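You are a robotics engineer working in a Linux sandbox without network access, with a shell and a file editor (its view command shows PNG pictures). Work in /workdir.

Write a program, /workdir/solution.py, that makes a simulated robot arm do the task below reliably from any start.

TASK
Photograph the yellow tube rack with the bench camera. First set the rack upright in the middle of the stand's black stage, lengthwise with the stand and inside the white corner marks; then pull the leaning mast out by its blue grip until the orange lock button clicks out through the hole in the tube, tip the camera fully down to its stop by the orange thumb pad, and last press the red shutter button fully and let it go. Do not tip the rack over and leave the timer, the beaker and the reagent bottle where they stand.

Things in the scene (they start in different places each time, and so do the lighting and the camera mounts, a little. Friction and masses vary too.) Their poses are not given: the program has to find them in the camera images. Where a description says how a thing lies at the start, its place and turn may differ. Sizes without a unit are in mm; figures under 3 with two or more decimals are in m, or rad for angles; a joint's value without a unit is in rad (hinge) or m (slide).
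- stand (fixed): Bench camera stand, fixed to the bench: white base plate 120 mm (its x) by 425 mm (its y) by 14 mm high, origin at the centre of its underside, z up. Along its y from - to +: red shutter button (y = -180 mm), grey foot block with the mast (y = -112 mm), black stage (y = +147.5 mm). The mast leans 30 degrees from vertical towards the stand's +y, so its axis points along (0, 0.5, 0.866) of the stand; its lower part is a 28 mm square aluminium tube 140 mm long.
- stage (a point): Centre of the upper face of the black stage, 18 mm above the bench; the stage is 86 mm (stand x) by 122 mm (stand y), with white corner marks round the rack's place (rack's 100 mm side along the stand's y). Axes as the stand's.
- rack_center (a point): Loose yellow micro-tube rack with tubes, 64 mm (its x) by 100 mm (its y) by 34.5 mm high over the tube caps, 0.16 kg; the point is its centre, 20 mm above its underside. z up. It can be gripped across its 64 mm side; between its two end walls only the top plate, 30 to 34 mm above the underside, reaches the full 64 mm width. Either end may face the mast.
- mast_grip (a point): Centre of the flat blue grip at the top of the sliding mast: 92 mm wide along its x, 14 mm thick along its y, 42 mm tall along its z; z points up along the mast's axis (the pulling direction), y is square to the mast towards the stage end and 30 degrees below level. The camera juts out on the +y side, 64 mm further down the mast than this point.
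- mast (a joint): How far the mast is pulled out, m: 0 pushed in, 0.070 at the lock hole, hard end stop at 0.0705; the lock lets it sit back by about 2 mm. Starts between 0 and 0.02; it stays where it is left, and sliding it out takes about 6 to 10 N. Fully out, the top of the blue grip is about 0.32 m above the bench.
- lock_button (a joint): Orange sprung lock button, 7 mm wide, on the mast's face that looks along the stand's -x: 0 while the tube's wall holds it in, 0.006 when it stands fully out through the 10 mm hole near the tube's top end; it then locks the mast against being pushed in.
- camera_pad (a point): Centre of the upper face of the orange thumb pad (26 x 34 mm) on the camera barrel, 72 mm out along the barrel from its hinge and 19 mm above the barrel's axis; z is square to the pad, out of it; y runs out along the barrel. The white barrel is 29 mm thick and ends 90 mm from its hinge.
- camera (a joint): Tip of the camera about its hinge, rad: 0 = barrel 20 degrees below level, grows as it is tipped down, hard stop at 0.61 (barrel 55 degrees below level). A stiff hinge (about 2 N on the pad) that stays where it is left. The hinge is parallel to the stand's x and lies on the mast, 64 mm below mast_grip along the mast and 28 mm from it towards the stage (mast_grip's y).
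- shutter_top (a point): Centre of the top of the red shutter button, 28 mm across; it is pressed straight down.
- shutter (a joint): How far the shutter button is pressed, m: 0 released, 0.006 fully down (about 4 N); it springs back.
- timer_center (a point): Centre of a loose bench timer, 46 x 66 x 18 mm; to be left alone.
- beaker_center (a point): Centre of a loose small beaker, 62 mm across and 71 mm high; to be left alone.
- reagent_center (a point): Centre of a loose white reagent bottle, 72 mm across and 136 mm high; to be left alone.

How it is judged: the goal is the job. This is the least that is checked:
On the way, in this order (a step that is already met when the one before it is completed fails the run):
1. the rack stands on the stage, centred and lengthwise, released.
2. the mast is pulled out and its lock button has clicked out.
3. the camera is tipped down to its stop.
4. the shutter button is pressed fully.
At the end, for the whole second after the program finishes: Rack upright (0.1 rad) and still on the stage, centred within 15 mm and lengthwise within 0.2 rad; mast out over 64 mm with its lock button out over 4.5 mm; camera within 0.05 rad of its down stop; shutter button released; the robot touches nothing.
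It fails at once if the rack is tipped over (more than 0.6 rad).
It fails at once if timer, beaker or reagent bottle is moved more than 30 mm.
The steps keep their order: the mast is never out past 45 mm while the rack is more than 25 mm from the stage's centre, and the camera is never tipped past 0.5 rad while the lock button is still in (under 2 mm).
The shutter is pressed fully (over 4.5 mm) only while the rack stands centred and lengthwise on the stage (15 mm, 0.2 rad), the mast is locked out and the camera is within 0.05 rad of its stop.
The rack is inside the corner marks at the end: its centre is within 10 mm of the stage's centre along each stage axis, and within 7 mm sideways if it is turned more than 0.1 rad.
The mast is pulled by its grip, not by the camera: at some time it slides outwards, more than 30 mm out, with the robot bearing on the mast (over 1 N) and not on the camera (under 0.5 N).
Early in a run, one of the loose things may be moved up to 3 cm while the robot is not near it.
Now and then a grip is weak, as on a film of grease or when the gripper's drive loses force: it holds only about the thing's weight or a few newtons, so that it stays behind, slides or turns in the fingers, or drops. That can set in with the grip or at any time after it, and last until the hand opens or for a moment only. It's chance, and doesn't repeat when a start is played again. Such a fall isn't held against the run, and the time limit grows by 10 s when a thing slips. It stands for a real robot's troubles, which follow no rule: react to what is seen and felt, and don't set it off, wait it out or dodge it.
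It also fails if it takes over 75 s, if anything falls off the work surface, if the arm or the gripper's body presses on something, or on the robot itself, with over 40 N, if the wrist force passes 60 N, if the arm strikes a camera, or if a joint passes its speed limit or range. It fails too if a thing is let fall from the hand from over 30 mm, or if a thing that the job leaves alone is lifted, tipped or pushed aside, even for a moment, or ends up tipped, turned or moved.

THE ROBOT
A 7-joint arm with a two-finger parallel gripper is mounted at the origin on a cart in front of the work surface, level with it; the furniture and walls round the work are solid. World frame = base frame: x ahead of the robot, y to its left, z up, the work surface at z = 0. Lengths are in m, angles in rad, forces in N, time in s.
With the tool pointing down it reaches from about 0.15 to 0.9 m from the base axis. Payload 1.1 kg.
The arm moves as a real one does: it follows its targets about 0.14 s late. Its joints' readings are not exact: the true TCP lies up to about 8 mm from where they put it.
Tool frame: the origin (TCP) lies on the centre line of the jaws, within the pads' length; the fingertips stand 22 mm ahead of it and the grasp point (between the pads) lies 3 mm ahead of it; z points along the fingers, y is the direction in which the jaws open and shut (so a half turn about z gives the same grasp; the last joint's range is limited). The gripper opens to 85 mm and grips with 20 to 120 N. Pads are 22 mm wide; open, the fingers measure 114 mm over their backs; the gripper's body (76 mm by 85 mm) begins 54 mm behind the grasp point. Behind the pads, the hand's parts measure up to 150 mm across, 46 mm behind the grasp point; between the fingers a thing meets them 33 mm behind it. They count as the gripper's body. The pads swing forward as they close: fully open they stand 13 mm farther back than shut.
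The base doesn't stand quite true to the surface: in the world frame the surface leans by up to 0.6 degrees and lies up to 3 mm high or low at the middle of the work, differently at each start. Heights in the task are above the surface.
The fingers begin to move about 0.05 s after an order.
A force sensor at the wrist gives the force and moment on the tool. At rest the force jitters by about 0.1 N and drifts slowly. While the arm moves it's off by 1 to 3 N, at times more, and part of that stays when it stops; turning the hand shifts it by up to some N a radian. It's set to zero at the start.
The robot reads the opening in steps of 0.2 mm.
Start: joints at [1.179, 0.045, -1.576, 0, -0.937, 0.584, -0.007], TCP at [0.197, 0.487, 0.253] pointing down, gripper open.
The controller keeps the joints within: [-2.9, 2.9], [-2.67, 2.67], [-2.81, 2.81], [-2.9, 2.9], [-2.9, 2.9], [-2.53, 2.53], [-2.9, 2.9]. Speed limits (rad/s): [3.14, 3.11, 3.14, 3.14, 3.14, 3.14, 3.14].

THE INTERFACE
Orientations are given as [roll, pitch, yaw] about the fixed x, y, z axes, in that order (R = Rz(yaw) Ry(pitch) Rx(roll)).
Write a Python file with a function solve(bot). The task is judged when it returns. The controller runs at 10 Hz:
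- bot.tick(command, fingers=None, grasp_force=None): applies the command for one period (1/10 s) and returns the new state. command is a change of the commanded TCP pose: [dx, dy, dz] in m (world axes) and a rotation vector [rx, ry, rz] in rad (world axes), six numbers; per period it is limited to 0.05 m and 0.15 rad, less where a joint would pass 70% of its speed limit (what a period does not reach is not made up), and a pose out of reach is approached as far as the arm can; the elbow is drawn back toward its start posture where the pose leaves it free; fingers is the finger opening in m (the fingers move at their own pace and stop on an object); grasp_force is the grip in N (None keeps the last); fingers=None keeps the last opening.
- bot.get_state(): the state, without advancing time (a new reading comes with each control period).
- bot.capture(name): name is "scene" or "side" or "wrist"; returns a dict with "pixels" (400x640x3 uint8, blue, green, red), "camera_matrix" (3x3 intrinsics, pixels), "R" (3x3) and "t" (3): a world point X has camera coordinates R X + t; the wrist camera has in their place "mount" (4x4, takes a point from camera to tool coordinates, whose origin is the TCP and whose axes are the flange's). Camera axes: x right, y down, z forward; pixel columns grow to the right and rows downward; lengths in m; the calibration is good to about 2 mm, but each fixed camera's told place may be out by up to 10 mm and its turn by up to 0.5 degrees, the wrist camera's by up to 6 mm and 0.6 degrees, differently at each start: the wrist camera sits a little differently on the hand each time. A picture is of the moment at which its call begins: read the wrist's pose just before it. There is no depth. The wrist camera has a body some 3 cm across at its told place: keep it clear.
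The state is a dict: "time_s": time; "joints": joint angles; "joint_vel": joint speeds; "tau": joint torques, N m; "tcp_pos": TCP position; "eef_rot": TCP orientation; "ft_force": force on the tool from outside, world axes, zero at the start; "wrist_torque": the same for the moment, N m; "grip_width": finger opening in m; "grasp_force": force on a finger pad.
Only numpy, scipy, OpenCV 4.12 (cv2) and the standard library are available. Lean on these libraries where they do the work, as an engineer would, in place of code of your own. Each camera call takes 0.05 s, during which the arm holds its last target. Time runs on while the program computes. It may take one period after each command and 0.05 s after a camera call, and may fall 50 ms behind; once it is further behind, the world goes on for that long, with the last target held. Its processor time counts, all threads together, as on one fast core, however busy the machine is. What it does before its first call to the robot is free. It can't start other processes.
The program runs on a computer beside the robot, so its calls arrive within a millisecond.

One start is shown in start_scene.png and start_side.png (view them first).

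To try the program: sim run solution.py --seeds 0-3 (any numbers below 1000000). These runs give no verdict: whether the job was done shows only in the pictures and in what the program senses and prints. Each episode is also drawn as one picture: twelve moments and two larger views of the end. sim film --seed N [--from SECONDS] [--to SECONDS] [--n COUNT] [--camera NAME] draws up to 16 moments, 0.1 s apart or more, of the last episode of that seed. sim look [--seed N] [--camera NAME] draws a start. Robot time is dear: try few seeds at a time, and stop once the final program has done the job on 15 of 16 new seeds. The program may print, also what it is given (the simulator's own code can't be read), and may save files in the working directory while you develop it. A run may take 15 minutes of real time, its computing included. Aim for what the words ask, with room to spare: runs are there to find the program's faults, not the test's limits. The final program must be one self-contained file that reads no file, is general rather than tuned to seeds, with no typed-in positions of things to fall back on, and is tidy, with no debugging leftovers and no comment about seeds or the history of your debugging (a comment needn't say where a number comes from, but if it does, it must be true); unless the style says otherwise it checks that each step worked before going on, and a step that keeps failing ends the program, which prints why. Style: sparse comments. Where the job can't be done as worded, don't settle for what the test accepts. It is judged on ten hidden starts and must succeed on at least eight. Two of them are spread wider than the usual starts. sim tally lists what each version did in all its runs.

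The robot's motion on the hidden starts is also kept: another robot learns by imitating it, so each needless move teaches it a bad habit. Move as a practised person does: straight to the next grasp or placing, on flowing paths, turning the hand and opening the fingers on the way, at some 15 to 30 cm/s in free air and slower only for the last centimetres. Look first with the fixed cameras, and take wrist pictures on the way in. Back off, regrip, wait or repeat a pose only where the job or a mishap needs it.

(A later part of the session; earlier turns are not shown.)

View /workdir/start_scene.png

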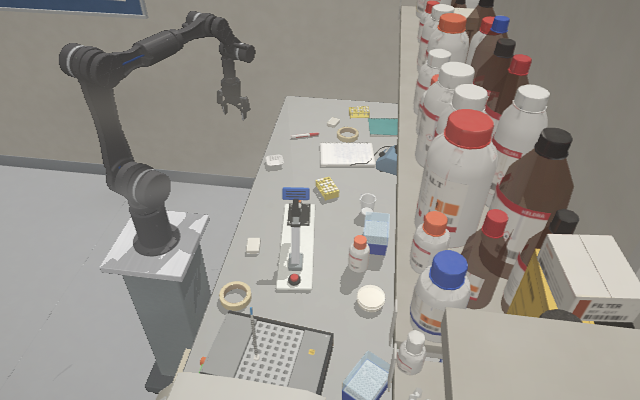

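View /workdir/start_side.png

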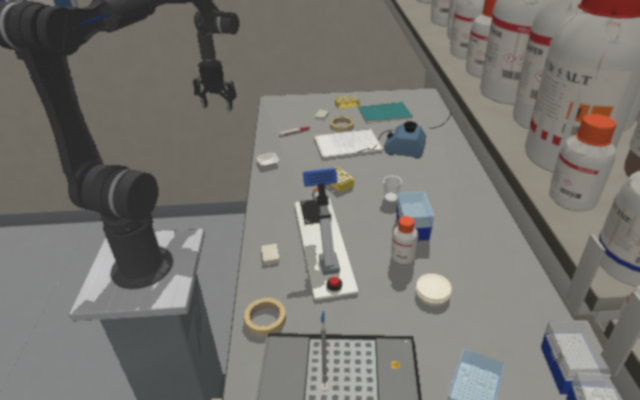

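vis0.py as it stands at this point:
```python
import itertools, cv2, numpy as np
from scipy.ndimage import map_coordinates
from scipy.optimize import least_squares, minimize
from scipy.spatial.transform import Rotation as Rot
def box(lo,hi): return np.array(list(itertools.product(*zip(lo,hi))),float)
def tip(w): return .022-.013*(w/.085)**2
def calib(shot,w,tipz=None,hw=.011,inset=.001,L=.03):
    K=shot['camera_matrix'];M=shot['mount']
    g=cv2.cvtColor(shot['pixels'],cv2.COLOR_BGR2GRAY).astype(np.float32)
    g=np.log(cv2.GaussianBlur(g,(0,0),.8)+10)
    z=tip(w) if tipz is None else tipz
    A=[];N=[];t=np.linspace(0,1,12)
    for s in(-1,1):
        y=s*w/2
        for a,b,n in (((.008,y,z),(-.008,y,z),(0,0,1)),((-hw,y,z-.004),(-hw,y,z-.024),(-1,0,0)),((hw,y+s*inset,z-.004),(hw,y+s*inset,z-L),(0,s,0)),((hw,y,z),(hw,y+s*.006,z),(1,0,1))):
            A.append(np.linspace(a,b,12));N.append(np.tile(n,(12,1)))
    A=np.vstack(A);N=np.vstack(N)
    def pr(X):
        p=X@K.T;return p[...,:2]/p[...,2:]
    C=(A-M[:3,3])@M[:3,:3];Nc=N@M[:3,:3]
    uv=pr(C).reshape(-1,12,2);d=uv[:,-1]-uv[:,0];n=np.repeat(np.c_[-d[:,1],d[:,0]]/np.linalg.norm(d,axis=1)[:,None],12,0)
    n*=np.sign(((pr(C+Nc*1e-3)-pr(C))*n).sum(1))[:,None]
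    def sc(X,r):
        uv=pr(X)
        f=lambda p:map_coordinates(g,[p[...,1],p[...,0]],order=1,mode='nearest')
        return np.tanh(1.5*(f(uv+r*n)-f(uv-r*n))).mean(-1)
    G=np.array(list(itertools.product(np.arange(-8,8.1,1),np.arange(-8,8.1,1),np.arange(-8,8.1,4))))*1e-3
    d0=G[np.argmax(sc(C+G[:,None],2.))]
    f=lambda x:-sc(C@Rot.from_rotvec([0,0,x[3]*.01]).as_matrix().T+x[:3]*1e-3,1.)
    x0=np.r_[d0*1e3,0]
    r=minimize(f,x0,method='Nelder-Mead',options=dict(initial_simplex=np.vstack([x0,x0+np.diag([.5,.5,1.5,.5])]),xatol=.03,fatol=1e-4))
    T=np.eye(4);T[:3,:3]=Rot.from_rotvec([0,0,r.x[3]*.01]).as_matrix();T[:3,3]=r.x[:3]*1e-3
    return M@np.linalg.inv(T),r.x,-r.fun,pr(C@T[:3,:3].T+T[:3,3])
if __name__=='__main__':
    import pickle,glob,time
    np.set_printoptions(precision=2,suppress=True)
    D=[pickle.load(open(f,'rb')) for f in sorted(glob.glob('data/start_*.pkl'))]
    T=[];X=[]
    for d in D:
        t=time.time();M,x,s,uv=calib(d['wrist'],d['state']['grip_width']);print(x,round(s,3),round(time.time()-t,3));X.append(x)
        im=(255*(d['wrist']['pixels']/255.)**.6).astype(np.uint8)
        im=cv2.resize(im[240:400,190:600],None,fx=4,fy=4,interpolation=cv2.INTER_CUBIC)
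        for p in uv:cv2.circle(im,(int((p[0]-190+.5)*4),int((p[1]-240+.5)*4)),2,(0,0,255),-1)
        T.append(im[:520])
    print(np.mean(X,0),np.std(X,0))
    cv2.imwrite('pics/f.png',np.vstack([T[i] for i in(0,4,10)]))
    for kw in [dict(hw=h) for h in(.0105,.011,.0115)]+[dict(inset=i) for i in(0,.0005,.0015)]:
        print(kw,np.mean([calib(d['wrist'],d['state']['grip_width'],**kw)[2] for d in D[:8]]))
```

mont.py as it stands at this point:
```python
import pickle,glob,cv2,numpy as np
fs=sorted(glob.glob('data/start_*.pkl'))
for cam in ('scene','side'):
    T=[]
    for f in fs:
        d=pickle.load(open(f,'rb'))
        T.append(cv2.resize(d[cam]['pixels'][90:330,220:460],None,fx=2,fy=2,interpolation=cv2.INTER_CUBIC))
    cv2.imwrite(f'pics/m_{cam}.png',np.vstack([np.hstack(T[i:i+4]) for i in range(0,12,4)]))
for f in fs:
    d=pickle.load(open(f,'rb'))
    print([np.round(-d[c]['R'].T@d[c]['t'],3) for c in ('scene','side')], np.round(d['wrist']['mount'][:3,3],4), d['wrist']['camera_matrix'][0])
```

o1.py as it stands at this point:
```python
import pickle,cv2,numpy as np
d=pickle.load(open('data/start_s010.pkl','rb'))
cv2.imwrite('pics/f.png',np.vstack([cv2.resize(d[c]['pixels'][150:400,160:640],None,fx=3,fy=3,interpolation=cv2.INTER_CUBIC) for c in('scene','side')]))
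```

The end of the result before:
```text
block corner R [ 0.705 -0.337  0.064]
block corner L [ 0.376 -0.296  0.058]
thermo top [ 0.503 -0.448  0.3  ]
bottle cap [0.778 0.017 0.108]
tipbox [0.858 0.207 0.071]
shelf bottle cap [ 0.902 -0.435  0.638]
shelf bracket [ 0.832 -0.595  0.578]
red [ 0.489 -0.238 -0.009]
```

```bash
cd /workdir; cat > solution.py <<'E'
"""Set the tube rack on the stage, pull out the mast, tip the camera down, press the shutter."""
import itertools

import cv2
import numpy as np
from numpy.linalg import norm
from scipy.ndimage import map_coordinates
from scipy.optimize import least_squares, minimize
from scipy.spatial.transform import Rotation

cv2.setNumThreads(1)

DT = 0.1
TRAVEL, APPROACH, CREEP = 0.27, 0.14, 0.012  # m/s
TURN_RATE = 1.25  # rad/s
TRIES = 4
EX, EY, EZ = np.eye(3)

# Stand frame. The mast frame has z along the mast and y towards the stage.
MAST_LEAN = np.radians(30)
MAST = Rotation.from_euler("x", -MAST_LEAN).as_matrix()
MAST_FOOT = np.array([0, -0.112, 0.034])
GRIP_ALONG_MAST = 0.218
MAST_STOP, MAST_LOCKED, CAMERA_STOP = 0.0705, 0.0685, 0.61
STAGE = np.array([0, 0.1475, 0.018])
SHUTTER = np.array([0, -0.180, 0.033])
SHUTTER_STROKE = 0.006

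# The rack's frame lies in the middle of its top plate, where it is gripped.
RACK_PLATE = 0.032
RACK_WIDTH = 0.064
RACK_LEAN = 0.2  # keeps the hand clear of the camera barrel over the stage
SHUTTER_LEAN = 0.12

COLOURS = {  # HSV ranges
    "rack": [((19, 90, 45), (36, 255, 255))],
    "grip": [((100, 80, 35), (120, 255, 255))],
    "pad": [((6, 110, 45), (18, 255, 255))],
    "shutter": [((0, 100, 45), (5, 255, 255)), ((172, 100, 45), (180, 255, 255))],
}
HIDDEN_BY = {
    "rack": ("mast", "barrel", "grip"),
    "stage": ("rack", "mast", "barrel", "grip"),
    "grip": (),
    "pad": ("grip",),
    "shutter": ("mast", "barrel", "grip"),
}


class StepFailed(Exception):
    pass


# ---------------------------------------------------------------- geometry

def box(low, high):
    return np.array(list(itertools.product(*zip(low, high))), float)


def bevelled_box(half, bevel):
    halves = np.array(half) - bevel * (1 - np.eye(3))
    return np.vstack([box(-h, h) for h in halves])


def cylinder(radius, low, high):
    turns = np.linspace(0, 2 * np.pi, 20, endpoint=False)
    return np.array([[radius * np.cos(a), radius * np.sin(a), z] for a in turns for z in (low, high)])


RACK_SOLID = box((-0.032, -0.05, -RACK_PLATE), (0.032, 0.05, 0.002))
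STAGE_SOLID = STAGE + box((-0.043, -0.061, -0.003), (0.043, 0.061, 0))
SHUTTER_SOLID = SHUTTER + cylinder(0.014, -0.009, 0)
GRIP_SOLID = bevelled_box((0.046, 0.007, 0.021), 0.004)
PAD_SOLID = box((-0.013, 0.055, 0.016), (0.013, 0.089, 0.019))
BARREL_SOLID = box((-0.016, -0.015, -0.016), (0.016, 0.092, 0.02))


def rotation(vector):
    return cv2.Rodrigues(np.asarray(vector, float))[0]


def attitude(pose):
    """A pose is [x, y, z, tilt about x, tilt about y, yaw]."""
    return rotation([pose[3], pose[4], 0]) @ rotation([0, 0, pose[5]])


def to_world(pose, points):
    return pose[:3] + points @ attitude(pose).T


def pose_of(position, matrix):
    up = matrix[:, 2]
    tilt = np.cross(EZ, up)
    tilt *= np.arctan2(norm(tilt), up[2]) / max(norm(tilt), 1e-9)
    flat = rotation(-tilt) @ matrix
    return np.r_[position, tilt[:2], np.arctan2(flat[1, 0], flat[0, 0])]


def nearest_angle(angle, reference, period):
    return angle + period * np.round((reference - angle) / period)


def shifted(pose, offset):
    return pose + np.r_[offset, 0, 0, 0]


def fingertip(opening):
    """How far the fingertips stand ahead of the TCP."""
    return 0.022 - 0.013 * (opening / 0.085) ** 2


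def hand_solids(opening):
    tip, inner = fingertip(opening), opening / 2
    pad = box((-0.011, inner, tip - 0.04), (0.011, inner + 0.007, tip))
    back = box((-0.008, inner, tip - 0.04), (0.008, inner + 0.015, tip - 0.004))
    links = np.vstack([box((-0.015, inner - 0.001, tip - 0.04), (0.015, inner + 0.03, tip - 0.036)),
                       box((-0.02, 0.005, -0.08), (0.02, 0.075, -0.05))])
    body = box((-0.038, -0.043, -0.08), (0.038, 0.043, -0.05))
    return [body] + [part * [1, side, 1] for part in (pad, back, links) for side in (-1, 1)]


class Stand:
    """Stand pose followed by the mast's extension and the camera's tip."""

    def __init__(self, state):
        self.state = np.array(state, float)
        self.pose, self.extension, self.tip = self.state[:6], self.state[6], self.state[7]
        self.axes = attitude(self.pose)
        self.mast_axes = self.axes @ MAST
        self.axis = self.mast_axes[:, 2]
        self.grip = self.point(MAST_FOOT) + (GRIP_ALONG_MAST + self.extension) * self.axis

    def point(self, local):
        return self.pose[:3] + local @ self.axes.T

    def on_barrel(self, local, tip):
        hinge = self.grip + self.mast_axes @ [0, 0.028, -0.064]
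        return hinge + local @ (self.axes @ rotation([-np.radians(20) - tip, 0, 0])).T

    def solid(self, part):
        if part == "grip":
            return self.grip + GRIP_SOLID @ self.mast_axes.T
        if part == "mast":
            length = GRIP_ALONG_MAST + self.extension
            return self.grip + box((-0.018, -0.018, -length), (0.018, 0.018, -0.025)) @ self.mast_axes.T
        if part in ("pad", "barrel"):
            return self.on_barrel(PAD_SOLID if part == "pad" else BARREL_SOLID, self.tip)
        return self.point(STAGE_SOLID if part == "stage" else SHUTTER_SOLID)

    def hand_pose(self, position, lean, turn=0.0):
        pose = pose_of(position, self.axes @ rotation([-lean, 0, 0]) @ rotation([0, 0, turn]))
        pose[5] = nearest_angle(pose[5], self.pose[5] + turn, 2 * np.pi)
        return pose


# ---------------------------------------------------------------- vision

def signed_distance(vertices, points):
    """Pixel distance of points outside the convex outline of vertices."""
    hull = vertices[cv2.convexHull(vertices.astype(np.float32), returnPoints=False)[:, 0]]
    edges = np.concatenate([hull[1:], hull[:1]]) - hull
    normals = edges[:, ::-1] * [1, -1] / (norm(edges, axis=1)[:, None] + 1e-9)
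    return (points @ normals.T - (hull * normals).sum(1)).max(1)


class View:
    def __init__(self, pixels, matrix, turn, shift):
        self.pixels = cv2.GaussianBlur(pixels, (3, 3), 0.6)
        self.hsv = cv2.cvtColor(self.pixels, cv2.COLOR_BGR2HSV)
        self.focal = matrix[0, 0]
        self.projection = matrix @ np.c_[turn, shift]
        self.centre = -turn.T @ shift
        self.blocked = np.ones(pixels.shape[:2], np.uint8)
        self.blocked[3:-3, 3:-3] = 0

    def depth(self, points):
        return points @ self.projection[2, :3] + self.projection[2, 3]

    def project(self, points):
        image = points @ self.projection[:, :3].T + self.projection[:, 3]
        return image[:, :2] / np.maximum(image[:, 2:], 0.005)

    def at_height(self, pixel, height):
        ray = np.linalg.solve(self.projection[:, :3], [*pixel, 1])
        return self.centre + ray * (height - self.centre[2]) / ray[2]

    def hull(self, solid):
        return cv2.convexHull(self.project(solid).astype(np.float32))

    def cover(self, solid, margin=0):
        mask = np.zeros_like(self.blocked)
        if self.depth(solid).min() > 0.01:
            hull = self.hull(solid).round().astype(np.int32)
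            cv2.fillConvexPoly(mask, hull, 1)
            if margin >= 1:
                cv2.polylines(mask, [hull], True, 1, int(2 * min(margin, 100)))
        return mask

    def colour(self, part):
        mask = sum(cv2.inRange(self.hsv, low, high) // 255 for low, high in COLOURS[part])
        return cv2.morphologyEx(mask, cv2.MORPH_CLOSE, np.ones((5, 5), np.uint8))

    def dark(self, inside, around):
        value = self.hsv[..., 2]
        black, white = np.percentile(value[inside], 20), np.percentile(value[around], 98)
        mask = (value < black + 0.17 * (white - black)).astype(np.uint8)
        return cv2.morphologyEx(mask, cv2.MORPH_OPEN, np.ones((3, 3), np.uint8))

    def blobs(self, part):
        """Centre and convex area of each compact patch of the part's colour."""
        found = []
        for contour in cv2.findContours(self.colour(part), cv2.RETR_EXTERNAL, cv2.CHAIN_APPROX_NONE)[0]:
            moments = cv2.moments(cv2.convexHull(contour))
            area = moments["m00"]
            if area > 20 and cv2.contourArea(contour) > 0.55 * area:
                found.append((np.array([moments["m10"], moments["m01"]]) / area, area))
        return found

    def outline(self, part, solid, occluders, doubt, least=0.3):
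        """Edge points of a part expected within doubt (m) of solid; None if too little shows."""
        depth = self.depth(solid)
        if depth.min() < 0.03:
            return None
        scale = self.focal / depth.mean()
        blocked = self.blocked.copy()
        for other, margin in occluders:
            blocked |= self.cover(other, 2 + margin * scale)
        inside = self.cover(solid) > blocked
        around = self.cover(solid, 3 + doubt * scale) > blocked
        if inside.sum() < 30:
            return None
        mask = self.dark(inside, around) if part == "stage" else self.colour(part)
        count, labels = cv2.connectedComponents((mask > blocked).astype(np.uint8))
        overlap = 4 * np.bincount(labels[inside], minlength=count) + np.bincount(labels[around], minlength=count)
        if count < 2 or overlap[1:].max() < 30:
            return None
        mask = (labels == 1 + overlap[1:].argmax()).astype(np.uint8)
        if part != "stage":
            cv2.fillConvexPoly(mask, cv2.convexHull(cv2.findNonZero(mask)), 1)
        contour = cv2.findContours(mask, cv2.RETR_EXTERNAL, cv2.CHAIN_APPROX_NONE)[0][0][:, 0]
        tangents = (np.roll(contour, -3, 0) - np.roll(contour, 3, 0)).astype(float)
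        normals = tangents[:, ::-1] * [1, -1] / (norm(tangents, axis=1)[:, None] + 1e-9)
        free = cv2.dilate(blocked, np.ones((5, 5), np.uint8))[contour[:, 1], contour[:, 0]] == 0
        if free.sum() < max(12, least * cv2.arcLength(self.hull(solid), True)):
            return None
        picks = np.flatnonzero(free)[::max(1, free.sum() // 70)]
        points = self.sharpen(contour[picks], normals[picks])
        return points if len(points) >= 10 else None

    def sharpen(self, points, normals):
        offsets = np.arange(-2.5, 2.6, 0.5)
        grid = (points[:, None] + offsets[None, :, None] * normals[:, None]).astype(np.float32)
        profile = cv2.remap(self.pixels, grid, None, cv2.INTER_LINEAR).astype(float)
        weight = ((profile[:, 2:] - profile[:, :-2]) ** 2).sum(2) ** 1.5 + 1e-9
        along = weight @ offsets[1:-1] / weight.sum(1)
        clear = norm(profile[:, 0] - profile[:, -1], axis=1) > 18
        return (points + along[:, None] * normals)[clear]


def fit(view, model, outlines, start, covariance):
    """Fit the solids model(state) to their outlines, given a Gaussian prior on the state.

    Returns the state, its covariance and the share of edge points that it explains."""
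    root = np.linalg.cholesky(covariance)

    def misses(step):
        solids = model(start + root @ step)
        return np.concatenate([signed_distance(view.project(s), o) for s, o in zip(solids, outlines)])

    def residuals(step, width):
        miss = misses(step)
        return np.concatenate([step, np.sign(miss) * width * np.sqrt(np.log1p((miss / width) ** 2)) / 1.5])

    step = np.zeros(len(start))
    for width in (max(2.0, np.median(abs(misses(step)))), 1.0):
        result = least_squares(residuals, step, args=(width,), max_nfev=10, ftol=1e-2, xtol=1e-2)
        step = result.x
    posterior = root @ np.linalg.inv(result.jac.T @ result.jac) @ root.T
    return start + root @ step, posterior, np.mean(abs(misses(step)) < 1.5)


def fit_rack(view, outline, start, spread):
    return fit(view, lambda pose: [to_world(pose, RACK_SOLID)], [outline], start, np.diag(np.square(spread)))


def search_rack(view, outline, start, spread):
    """Fit the rack when its turn is unknown."""
    middle = (outline.min(0) + outline.max(0)) / 2
    centre = view.at_height(middle, start[2] - 0.01)
    guesses = [np.r_[centre[:2], start[2:5], start[5] + turn] for turn in np.arange(12) * np.pi / 12]
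    misses = [abs(signed_distance(view.project(to_world(g, RACK_SOLID)), outline)).mean() for g in guesses]
    return fit_rack(view, outline, guesses[np.argmin(misses)], spread)


def calibrate_mount(shot, opening):
    """Correct the wrist camera's mount so that the finger pads' edges fall where they are seen."""
    matrix, mount = shot["camera_matrix"], shot["mount"]
    grey = cv2.cvtColor(shot["pixels"], cv2.COLOR_BGR2GRAY).astype(np.float32)
    grey = np.log(cv2.GaussianBlur(grey, (0, 0), 0.8) + 10)
    z, y = fingertip(opening), opening / 2
    edges = np.array([  # from, to, towards the brighter side
        [(0.007, y, z), (-0.007, y, z), (0, 0, 1)],
        [(-0.011, y, z - 0.004), (-0.011, y, z - 0.02), (-1, 0, 0)],
        [(0.011, y + 0.0016, z - 0.004), (0.011, y + 0.0016, z - 0.03), (0, 1, 0)],
        [(0.0089, y + 0.001, z), (0.0089, y + 0.006, z), (1, 0, 1)],
    ])
    edges = np.concatenate([edges, edges * [1, -1, 1]])
    points = (np.linspace(edges[:, 0], edges[:, 1], 12, axis=1) - mount[:3, 3]) @ mount[:3, :3]

    def project(p):
        return p[..., :2] / p[..., 2:] * np.diag(matrix)[:2] + matrix[:2, 2]

    image = project(points)
    normals = (image[:, -1:] - image[:, :1])[..., ::-1] * [1, -1]
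    brighter = project(points + 1e-3 * (edges[:, 2:] @ mount[:3, :3])) - image
    normals = normals / norm(normals, axis=2, keepdims=True) * np.sign((brighter * normals).sum(2, keepdims=True))
    points, normals = points.reshape(-1, 3), normals.reshape(-1, 2)

    def contrast(p, reach):
        image = project(p)
        bright, dim = (map_coordinates(grey, (image + s * reach * normals).T[::-1], order=1, mode="nearest")
                       for s in (1, -1))
        return np.tanh(1.5 * (bright - dim)).mean(0)

    def correction(x):
        return rotation([0, 0, x[3] / 100]), x[:3] / 1000

    def cost(x):
        turn, shift = correction(x)
        return -contrast(points @ turn.T + shift, 1.0)

    grid = np.array(list(itertools.product(range(-8, 9), range(-8, 9), range(-6, 7, 3))))
    first = np.r_[grid[contrast(points + grid[:, None] / 1000, 2.0).argmax()], 0]
    simplex = np.vstack([first, first + np.diag([0.5, 0.5, 1.5, 0.5])])
    best = minimize(cost, first, method="Nelder-Mead", options=dict(initial_simplex=simplex, xatol=0.03))
    if -best.fun < 0.3:
        return mount
    change = np.eye(4)
    change[:3, :3], change[:3, 3] = correction(best.x)
    return mount @ np.linalg.inv(change)


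def sized_blobs(view, part, height, solid):
    """Places of the part's blobs, taken to lie at height, and their areas relative to solid's."""
    found = []
    for pixel, area in view.blobs(part):
        place = view.at_height(pixel, height)
        if 0.15 < norm(place[:2]) < 0.9:
            found.append((place, area / cv2.contourArea(view.hull(place + solid - solid.mean(0)))))
    return found


def survey_stand(views):
    nominal = Stand([0, 0, 0, 0, 0, 0, 0.01, 0.05])
    blobs = [sized_blobs(view, "grip", nominal.grip[2], nominal.solid("grip")) for view in views]
    pairs = [(norm(a - b) / 0.03 + (abs(np.log(size_a)) + abs(np.log(size_b))) / 0.3, a, b)
             for (a, size_a), (b, size_b) in itertools.product(*blobs)]
    if not pairs:
        raise StepFailed("the blue grip is not in view of the fixed cameras")
    states = []
    for view, grip in zip(views, min(pairs, key=lambda pair: pair[0])[1:]):
        state, parts = nominal.state.copy(), ["grip"]
        state[:2] = (grip - nominal.grip)[:2]
        reach = norm((nominal.grip - SHUTTER)[:2])
        for place, size in sized_blobs(view, "shutter", SHUTTER[2], SHUTTER_SOLID):
            line = (grip - place)[:2]
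            if 0.35 < size < 1.8 and abs(norm(line) - reach) < 0.03 and line[1] > abs(line[0]):
                state[5], parts = np.arctan2(-line[0], line[1]), ["grip", "shutter"]
        outlines = {part: view.outline(part, Stand(state).solid(part), [], 0.03) for part in parts}
        parts = [part for part in parts if outlines[part] is not None]
        if parts:
            spread = np.array([0.03, 0.03, 1e-4, 1e-4, 1e-4, 0.5, 0.003, 0.05])
            state, covariance, _ = fit(view, lambda s: [Stand(s).solid(part) for part in parts],
                                       [outlines[part] for part in parts], state, np.diag(spread ** 2))
            states.append((state, covariance[5, 5]))
    if not states:
        raise StepFailed("the stand's outline cannot be made out")
    state = np.mean([s for s, _ in states], axis=0)
    state[5] = np.average([s[5] for s, _ in states], weights=[1 / variance for _, variance in states])
    return Stand(state)


def survey_rack(views, stand):
    fits = []
    for view in views:
        places = [place for place, size in sized_blobs(view, "rack", 0.02, RACK_SOLID)
                  if 0.15 < size < 1.5 and (place - stand.pose[:3]) @ stand.axes[:, 1] > 0]
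        if not places:
            continue
        place = min(places, key=lambda p: norm(p - stand.point(STAGE)))
        start = np.r_[place[:2], RACK_PLATE, 0, 0, 0]
        occluders = [(stand.solid(part), 0.004) for part in HIDDEN_BY["rack"]]
        outline = view.outline("rack", to_world(start, RACK_SOLID), occluders, 0.03, least=0.15)
        if outline is None:
            fits.append((start, 1e-3))
            continue
        pose, covariance, _ = search_rack(view, outline, start, [0.02, 0.02, 1e-4, 1e-4, 1e-4, 0.5])
        fits.append((pose, 1 / covariance[5, 5]))
    if not fits:
        raise StepFailed("the rack is not in view of the fixed cameras")
    best = max(fits, key=lambda f: f[1])[0]
    best[:2] = np.mean([pose[:2] for pose, _ in fits if norm(pose[:2] - best[:2]) < 0.04], axis=0)
    return best


# ---------------------------------------------------------------- motion

class Arm:
    """A lead pose runs along straight legs; the command is its moving average, which rounds the corners."""

    SMOOTHING = np.array([1, 2, 2, 1]) / 6
    DOWN = np.diag([1.0, -1.0, -1.0])

    def __init__(self, bot):
        self.bot = bot
        self.state = bot.get_state()
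        self.command = pose_of(self.position, self.axes @ self.DOWN)
        self.trail = np.tile(self.command, (len(self.SMOOTHING), 1))
        self.opening = self.squeeze = None
        self.ticks = 0

    @property
    def position(self):
        return np.array(self.state["tcp_pos"])

    @property
    def axes(self):
        return Rotation.from_euler("xyz", self.state["eef_rot"]).as_matrix()

    @property
    def force(self):
        return np.array(self.state["ft_force"])

    @property
    def width(self):
        return self.state["grip_width"]

    @property
    def lead(self):
        return self.trail[-1].copy()

    def fingers(self, opening, squeeze=None):
        self.opening, self.squeeze = opening, squeeze

    def tick(self, lead=None):
        self.trail = np.vstack([self.trail[1:], self.lead if lead is None else lead])
        command = self.SMOOTHING @ self.trail
        turn = Rotation.from_matrix(attitude(command) @ attitude(self.command).T).as_rotvec()
        self.state = self.bot.tick(np.r_[command[:3] - self.command[:3], turn], self.opening, self.squeeze)
        self.command = command
        self.ticks += 1

    def move(self, goal, speed, watch=None):
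        """Lead to goal (a pose, or a function giving one); False if watch() cut the move short."""
        for _ in range(100):
            gap = (goal() if callable(goal) else goal) - self.lead
            steps = max(1, np.ceil(max(norm(gap[:3]) / speed, norm(gap[3:]) / TURN_RATE) / DT - 0.1))
            self.tick(self.lead + gap / steps)
            if watch and watch():
                return False
            if steps == 1:
                break
        return True

    def finish(self, watch=None):
        """Let the command catch up with the lead."""
        for _ in self.SMOOTHING[1:]:
            self.tick()
            if watch and watch():
                return False
        return True

    def halt(self, at=None):
        self.trail[:] = self.command
        if at is not None:
            self.trail[:, :3] = at

    def close(self, squeeze, watch=None):
        self.fingers(0.0, squeeze)
        for count in range(15):
            before = self.width
            self.tick()
            if watch:
                watch()
            if count and abs(before - self.width) < 0.0005:
                break

    def open(self, opening):
        self.fingers(opening)
        for _ in range(12):
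            self.tick()
            if self.width > opening - 0.008:
                break

    def feel(self, direction, free, limit, threshold, zero, speed, watch=None):
        """Go briskly for free, then creep up to limit; True once the resistance passes threshold."""
        start = self.lead

        def resisted():
            return (zero - self.force) @ direction > threshold

        def stop():
            return resisted() or (watch and watch())

        for distance, pace in ((free, speed), (limit, CREEP)):
            if distance > 0 and not self.move(shifted(start, distance * direction), pace, stop):
                break
        self.halt(self.command[:3] + direction * ((self.position - self.command[:3]) @ direction))
        return resisted()


# ---------------------------------------------------------------- the job

class Job:
    def __init__(self, bot):
        self.bot = bot
        self.arm = Arm(bot)
        self.mount = calibrate_mount(bot.capture("wrist"), self.arm.width)
        views = self.fixed_views()
        self.stand = survey_stand(views)
        self.covariance = np.diag(np.square([0.012, 0.014, 0.004, 0.006, 0.006, 0.04, 0.007, 0.06]))
        self.rack = survey_rack(views, self.stand)
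        self.rack_spread = np.array([0.02, 0.02, 0.004, 0.01, 0.01, 0.3])
        self.held = None
        self.looked = self.arm.command
        self.look_tick = 0
        self.seen = {}

    def fixed_views(self):
        shots = [self.bot.capture(name) for name in ("scene", "side")]
        return [View(s["pixels"], s["camera_matrix"], s["R"], s["t"]) for s in shots]

    def wrist_view(self):
        arm = self.arm
        arm.state = self.bot.get_state()
        shot = self.bot.capture("wrist")
        turn = (arm.axes @ self.mount[:3, :3]).T
        view = View(shot["pixels"], shot["camera_matrix"], turn,
                    -turn @ (arm.position + arm.axes @ self.mount[:3, 3]))
        for solid in hand_solids(arm.width):
            view.blocked |= view.cover(arm.position + solid @ arm.axes.T, 3)
        return view

    def look(self, *parts):
        view = self.wrist_view()
        self.look_tick = self.arm.ticks
        if "rack" in parts:
            self.see_rack(view)
        self.see_stand(view, [part for part in parts if part != "rack"])

    def looking(self, *parts, every=3):
        def watch():
            if self.arm.ticks - self.look_tick >= every:
                self.look(*parts)
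        return watch

    def has_seen(self, part, since):
        return self.seen.get(part, -1) >= since

    def doubt(self):
        return 2.5 * np.sqrt(np.diag(self.covariance)[:2].max())

    def occluders(self, part):
        margin = min(self.doubt(), 0.012)
        return [(to_world(self.rack, RACK_SOLID), 0.001) if other == "rack" else (self.stand.solid(other), margin)
                for other in HIDDEN_BY[part]]

    def see_rack(self, view):
        if self.held is not None:
            self.rack = self.carried_rack()
        solid = to_world(self.rack, RACK_SOLID)
        outline = view.outline("rack", solid, self.occluders("rack"), 0.05, least=0.35)
        if outline is None:
            return
        spread = self.rack_spread if self.held is None else np.array([0.004, 0.004, 0.004, 0.08, 0.08, 0.03])
        pose, _, quality = fit_rack(view, outline, self.rack, spread)
        if quality < 0.7 and self.held is None:
            pose, _, quality = search_rack(view, outline, self.rack, spread)
        if quality >= 0.7:
            self.rack = pose
            self.seen["rack"] = self.arm.ticks
            if self.held is not None:
                self.hold_rack()

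    def see_stand(self, view, parts):
        # The joint readings' error changes as the arm moves, so older pictures count for less.
        moved = self.arm.command - self.looked
        self.looked = self.arm.command
        drift = 2e-6 * (norm(moved[:3]) / 0.1 + norm(moved[3:]))
        self.covariance += np.diag([drift] * 3 + [3 * drift] * 3 + [0, 0])
        for part in parts:
            doubt = self.doubt() + 0.01
            outline = view.outline(part, self.stand.solid(part), self.occluders(part), doubt, least=0.22)
            if outline is None:
                continue
            state, covariance, quality = fit(view, lambda s: [Stand(s).solid(part)], [outline],
                                             self.stand.state, self.covariance)
            change = state - self.stand.state
            if quality >= 0.7 and change @ np.linalg.solve(self.covariance, change) < 30:
                self.stand, self.covariance = Stand(state), covariance
                self.seen[part] = self.arm.ticks

    def assume(self, index, value, spread):
        """Restart the estimate of one of the stand's joints after moving it."""
        state = self.stand.state.copy()
        state[index] = value
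        self.stand = Stand(state)
        self.covariance[index, :] = self.covariance[:, index] = 0
        self.covariance[index, index] = spread ** 2

    # ---- rack

    def hold_rack(self):
        axes = self.arm.axes
        self.held = (axes.T @ (self.rack[:3] - self.arm.position)) * [1, 0, 1], axes.T @ attitude(self.rack)

    def carried_rack(self):
        return pose_of(self.arm.position + self.arm.axes @ self.held[0], self.arm.axes @ self.held[1])

    def rack_grasp(self, height):
        rack = self.rack.copy()
        between = (self.arm.lead[5] + self.stand.pose[5] + np.pi / 2) / 2
        rack[5] = nearest_angle(rack[5] + np.pi / 2, between, np.pi)
        if norm(rack[3:5]) < 0.06:
            rack[3:5] = 0
        pose = pose_of(rack[:3] + height * EZ, attitude(rack) @ rotation([0, RACK_LEAN, 0]))
        pose[5] = nearest_angle(pose[5], rack[5], 2 * np.pi)
        return pose

    def rack_release(self, height):
        """Hand pose that has the held rack's lowest corner at height over the stage."""
        pose = self.stand.hand_pose(self.stand.point(STAGE), RACK_LEAN, np.pi / 2)
        axes = attitude(pose) @ Arm.DOWN
        offset = axes @ self.held[0]
        lowest = (RACK_SOLID @ (axes @ self.held[1]).T)[:, 2].min()
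        return shifted(pose, (height - lowest) * EZ - offset)

    def rack_lost(self):
        return not RACK_WIDTH - 0.006 < self.arm.width < RACK_WIDTH + 0.008

    def pick_rack(self, height):
        arm = self.arm
        arm.fingers(0.085)
        start = arm.ticks
        arm.move(lambda: self.rack_grasp(height), TRAVEL, self.looking("rack", "stage"))
        if not self.has_seen("rack", max(start, arm.ticks - 4)):
            arm.finish()
            self.look("rack", "stage")
            if not self.has_seen("rack", arm.ticks):
                return False
        arm.move(lambda: self.rack_grasp(0.04), TRAVEL * 0.75, self.looking("rack", every=2))
        arm.move(self.rack_grasp(0), APPROACH)
        arm.finish()
        arm.close(50)
        if self.rack_lost():
            return False
        self.hold_rack()
        return True

    def carry_rack(self):
        arm = self.arm
        look = self.looking("rack", "stage", every=4)

        def watch():
            return self.rack_lost() or look()

        clearance = 0.022
        lifted = arm.lead
        lifted[2] = max(self.rack_release(clearance)[2], lifted[2] + 0.01) + 0.006
        if not (arm.move(lifted, APPROACH, watch)
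                and arm.move(lambda: self.rack_release(clearance), TRAVEL * 0.8, watch)
                and arm.finish(self.rack_lost)):
            return False
        # The rack hides the stage's far end if the hand has stopped short.
        for _ in range(TRIES):
            self.look("rack", "stage")
            if self.doubt() < 0.008:
                break
            if not (arm.move(shifted(arm.lead, -0.008 * self.stand.axes[:, 1]), APPROACH, self.rack_lost)
                    and arm.finish(self.rack_lost)):
                return False
        else:
            raise StepFailed("the wrist camera cannot find the stage")
        zero = arm.force
        if not arm.move(self.rack_release(0.007), APPROACH / 2, self.rack_lost):
            return False
        arm.feel(-EZ, 0, 0.018, 4, zero, CREEP, self.rack_lost)
        return not self.rack_lost()

    def let_go_of_rack(self):
        arm = self.arm
        if self.held is not None:
            self.rack, self.held = self.carried_rack(), None
        arm.halt()
        arm.open(0.085)
        above = shifted(arm.lead, 0.02 * attitude(arm.lead)[:, 2])
        above[2] = 0.15
        arm.move(above, TRAVEL * 0.8)

    def rack_is_placed(self):
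        self.look("rack", "stage")
        offset = (self.rack[:3] - self.stand.point(STAGE)) @ self.stand.axes - RACK_PLATE * EZ
        turn = nearest_angle(self.rack[5] - self.stand.pose[5], 0, np.pi)
        return (self.has_seen("rack", self.arm.ticks) and abs(offset[:2]).max() < 0.004
                and abs(offset[2]) < 0.008 and abs(turn) < 0.06)

    def find_fallen_rack(self):
        """The rack may have slid or lie aslant on the stand's edge."""
        self.rack[2:5] = RACK_PLATE + 0.008, 0, 0
        self.rack_spread = np.array([0.03, 0.03, 0.01, 0.12, 0.12, 0.4])
        self.look("rack", "stage")
        if not self.has_seen("rack", self.arm.ticks):
            self.rack = survey_rack(self.fixed_views(), self.stand)

    def place_rack(self):
        height = 0.1
        for _ in range(TRIES + 1):
            set_down = self.pick_rack(height) and self.carry_rack()
            self.let_go_of_rack()
            if set_down and self.rack_is_placed():
                return
            self.arm.finish()
            self.find_fallen_rack()
            if self.rack_is_placed():
                return
            print("The rack is not in its place; taking it again.")
            height = 0.07
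        raise StepFailed("the rack could not be set on the stage")

    # ---- mast

    def at_grip(self, along, out=0.0):
        stand = self.stand
        return stand.hand_pose(stand.grip + stand.mast_axes @ [0, out, along], MAST_LEAN)

    def pull_mast(self):
        """Pull to the end stop, then let the mast sit back on its lock; True if both were felt."""
        arm, axis = self.arm, self.stand.axis
        zero = arm.force

        def comply():
            push = arm.force - zero
            arm.trail[:, :3] += 3e-5 * (push - (push @ axis) * axis)
            return arm.width < 0.008

        arm.close(40, comply)
        if not 0.01 < arm.width < 0.02:
            return False
        start, left = arm.position, MAST_STOP - self.stand.extension
        stopped = arm.feel(axis, left - 0.008, left + 0.02, 17, zero, 0.09, comply)
        pulled = (arm.position - start) @ axis
        if not stopped or pulled < left - 0.008:
            self.assume(6, self.stand.extension + min(pulled, left) / 2, 0.03)
            return False
        locked = arm.feel(-axis, 0, 0.007, 14, zero, CREEP, comply)
        self.assume(6, MAST_LOCKED, 0.004)
        return locked

    def extend_mast(self):
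        arm = self.arm
        watch = self.looking("grip", "pad", "stage")
        arm.fingers(0.045)
        start = arm.ticks
        corner = self.at_grip(0.075, 0.075)
        arm.move(np.r_[corner[:3], (3 * corner[3:] + arm.lead[3:]) / 4], TRAVEL, watch)
        arm.move(lambda: self.at_grip(0.085), TRAVEL * 0.8, watch)
        for _ in range(TRIES):
            arm.move(lambda: self.at_grip(0.06), APPROACH, self.looking("grip", "pad", every=2))
            if not self.has_seen("grip", start):
                raise StepFailed("the wrist camera cannot find the blue grip")
            arm.move(self.at_grip(0.011), APPROACH)
            arm.finish()
            locked = self.pull_mast()
            arm.open(0.045 if not locked else 0.035)
            if locked:
                return
            print("The mast has not locked; taking the grip again.")
            arm.finish()
            start = arm.ticks
            self.look("grip", "pad")
        raise StepFailed("the mast could not be pulled out to its lock")

    # ---- camera and shutter

    def on_pad(self, tip, above=0.0):
        stand = self.stand
        # The fingertips meet the tipped pad with their edge on the hinge's side.
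        contact = stand.on_barrel(np.array([0, 0.072, 0.019]), tip)
        contact += stand.mast_axes @ [0, 0.005 * tip / CAMERA_STOP, 0.001]
        return stand.hand_pose(contact + (fingertip(0) + above) * stand.axis, MAST_LEAN)

    def tip_camera(self):
        arm = self.arm
        watch = self.looking("pad", "grip", every=2)
        arm.move(self.at_grip(0.07, 0.005), TRAVEL * 0.75, watch)
        arm.move(self.at_grip(0.07, 0.05), TRAVEL * 0.75, watch)
        arm.fingers(0.0, 20)
        for _ in range(TRIES):
            arm.move(lambda: self.on_pad(self.stand.tip, 0.04), TRAVEL * 0.75, watch)
            arm.move(lambda: self.on_pad(self.stand.tip, 0.01), APPROACH, watch)
            end = self.on_pad(CAMERA_STOP)[:3]
            stroke = norm(end - arm.lead[:3])
            direction = (end - arm.lead[:3]) / stroke
            stopped = arm.feel(direction, stroke - 0.008, stroke + 0.012, 9, arm.force, 0.07)
            short = (end - arm.position) @ direction
            self.assume(7, CAMERA_STOP, 0.2)
            start = arm.ticks
            arm.move(shifted(arm.lead, 0.04 * self.stand.axis + 0.04 * EZ), TRAVEL, self.looking("pad"))
            if stopped and short < 0.007 and self.stand.tip > CAMERA_STOP - 0.08:
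                return
            print("The camera is not at its stop; pressing again.")
            arm.finish()
            self.look("pad", "grip")
        raise StepFailed("the camera could not be tipped to its stop")

    def over_shutter(self, height, back=0.0):
        return self.stand.hand_pose(self.stand.point(SHUTTER + [0, back, height + fingertip(0)]), SHUTTER_LEAN)

    def press_shutter(self):
        arm = self.arm
        watch = self.looking("shutter")
        for along, out, share in ((0.075, 0.03, 0.25), (0.04, -0.075, 0.5)):
            corner = self.at_grip(along, out)
            corner[3:] += share * (self.over_shutter(0) - corner)[3:]
            arm.move(corner, TRAVEL)
        start = arm.ticks
        arm.move(lambda: self.over_shutter(0.07, 0.005), TRAVEL, watch)
        for _ in range(TRIES):
            arm.move(lambda: self.over_shutter(0.025), APPROACH, self.looking("shutter", every=2))
            if not self.has_seen("shutter", start):
                raise StepFailed("the wrist camera cannot find the shutter button")
            bottom = self.over_shutter(-SHUTTER_STROKE)[2]
            stroke = arm.lead[2] - bottom
            stopped = arm.feel(-EZ, stroke - 0.008, stroke + 0.008, 9, arm.force, 0.07)
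            pressed = stopped and abs(arm.position[2] - bottom) < 0.004
            arm.move(self.over_shutter(0.04), APPROACH)
            arm.finish()
            if pressed:
                return
            print("The shutter did not reach its stop; pressing again.")
            self.look("shutter")
        raise StepFailed("the shutter could not be pressed fully")


def solve(bot):
    try:
        job = Job(bot)
        job.place_rack()
        job.extend_mast()
        job.tip_camera()
        job.press_shutter()
        print("Rack placed, mast locked, camera down, shutter pressed.")
    except StepFailed as failure:
        print(f"Stopped: {failure}.")
E
cat > t1.py <<'E'
import pickle,glob,time,cv2,numpy as np,solution as S
np.set_printoptions(precision=3,suppress=True,linewidth=200)
T=[]
for f in sorted(glob.glob('data/start_*.pkl')):
    d=pickle.load(open(f,'rb'));t0=time.time()
    M=S.calibrate_mount(d['wrist'],d['state']['grip_width']);t1=time.time()
    V=[S.View(d[c]['pixels'],d[c]['camera_matrix'],d[c]['R'],d[c]['t']) for c in('scene','side')]
    st=S.survey_stand(V);t2=time.time();r=S.survey_rack(V,st);t3=time.time()
    print(f[-7:-4],(np.linalg.inv(M)@d['wrist']['mount'])[:3,3]*1e3,st.state[[0,1,5,6]],r[[0,1,5]],((r[:3]-st.pose[:3])@st.axes)[:2],np.array([t1-t0,t2-t1,t3-t2]))
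    row=[]
    for v in V:
        im=cv2.resize(v.pixels,None,fx=2,fy=2,interpolation=cv2.INTER_CUBIC)
        for s in [st.solid(p) for p in('grip','stage','shutter')]+[S.to_world(r,S.RACK_SOLID)]:
            cv2.polylines(im,[(v.hull(s)*32+8).astype(np.int32)],True,(0,255,0),1,16,4)
        row.append(im[280:620,540:780])
    T.append(np.hstack(row))
cv2.imwrite('pics/f.png',np.vstack([np.hstack(T[i:i+4]) for i in range(0,24,4)]))
E
python3 t1.py
```

View /workdir/pics/f.png

```text
000 [ 1.855  4.436 -0.146] [ 0.552  0.092 -0.255  0.008] [0.465 0.494 0.533] [-0.185  0.367] [0.022 0.029 0.016]
001 [-3.936  3.277 -0.045] [ 0.566 -0.05   0.212  0.019] [0.506 0.338 0.802] [0.023 0.391] [0.02  0.032 0.014]
002 [1.213 4.801 2.105] [ 0.595  0.089 -0.2    0.011] [0.432 0.36  1.827] [-0.214  0.234] [0.019 0.026 0.015]
003 [ 0.279  1.143 -2.118] [0.616 0.013 0.057 0.005] [0.524 0.429 1.017] [-0.068  0.421] [0.019 0.027 0.015]
004 [-0.019 -1.642  4.412] [ 0.599  0.021 -0.218  0.017] [0.517 0.394 2.819] [-0.161  0.346] [0.018 0.032 0.015]
005 [ 1.837 -4.004  1.555] [ 0.576 -0.03  -0.105  0.016] [ 0.504  0.272 -0.776] [-0.103  0.292] [0.018 0.032 0.017]
006 [ 1.932  2.062 -3.809] [ 0.667  0.039 -0.066  0.017] [0.573 0.387 0.017] [-0.117  0.34 ] [0.018 0.031 0.016]
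007 [-1.645  1.255 -1.511] [ 0.609  0.119 -0.136  0.01 ] [0.487 0.432 1.797] [-0.162  0.293] [0.019 0.025 0.015]
008 [-1.732  2.455 -0.961] [ 0.589 -0.001  0.144  0.013] [0.545 0.401 2.791] [0.014 0.404] [0.018 0.026 0.018]
009 [ 2.661  1.004 -1.222] [0.588 0.074 0.137 0.01 ] [0.436 0.397 1.801] [-0.106  0.341] [0.02  0.028 0.016]
010 [-3.718  3.251  4.028] [ 0.525 -0.087 -0.193  0.011] [0.465 0.431 2.612] [-0.159  0.497] [0.018 0.025 0.015]
011 [2.282 4.322 3.216] [ 0.626  0.061 -0.229  0.015] [0.526 0.315 1.578] [-0.155  0.224] [0.019 0.025 0.015]
014 [1.702 3.426 0.17 ] [0.51  0.079 0.19  0.015] [0.618 0.324 0.241] [0.152 0.22 ] [0.019 0.029 0.014]
019 [-2.496  2.033  0.806] [ 0.476  0.127 -0.215  0.008] [0.507 0.419 0.804] [-0.032  0.292] [0.017 0.023 0.011]
020 [ 0.324  1.151 -2.075] [0.582 0.05  0.029 0.015] [0.423 0.335 2.28 ] [-0.151  0.29 ] [0.019 0.03  0.015]
023 [ 1.003  3.413 -4.302] [ 0.58   0.03  -0.195  0.009] [0.529 0.427 2.847] [-0.127  0.379] [0.019 0.025 0.013]
025 [-3.687  3.419  0.687] [ 0.59   0.031 -0.077  0.013] [0.48  0.275 1.266] [-0.128  0.234] [0.019 0.027 0.014]
029 [ 0.472  4.565 -1.564] [ 0.489  0.096 -0.109  0.014] [0.362 0.319 0.056] [-0.15   0.208] [0.019 0.027 0.015]
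035 [1.269 3.091 5.427] [ 0.616 -0.037  0.219  0.015] [0.362 0.408 1.57 ] [-0.151  0.49 ] [0.018 0.03  0.015]
037 [-1.186  1.265  4.274] [ 0.499 -0.004  0.102  0.013] [0.422 0.23  2.018] [-0.052  0.241] [0.019 0.028 0.009]
046 [-0.328 -2.86  -0.775] [ 0.492 -0.078  0.042  0.011] [0.615 0.277 1.585] [0.138 0.349] [0.018 0.026 0.016]
057 [-0.024 -1.267 -4.439] [ 0.714  0.047 -0.089  0.01 ] [0.441 0.467 2.735] [-0.31   0.393] [0.021 0.023 0.016]
065 [-2.603  2.618 -2.164] [ 0.591  0.128 -0.141  0.016] [0.455 0.305 1.619] [-0.16   0.156] [0.019 0.028 0.015]
072 [ 0.982 -0.975 -4.431] [ 0.591  0.08  -0.189  0.014] [0.472 0.383 1.563] [-0.173  0.275] [0.018 0.03  0.015]
```

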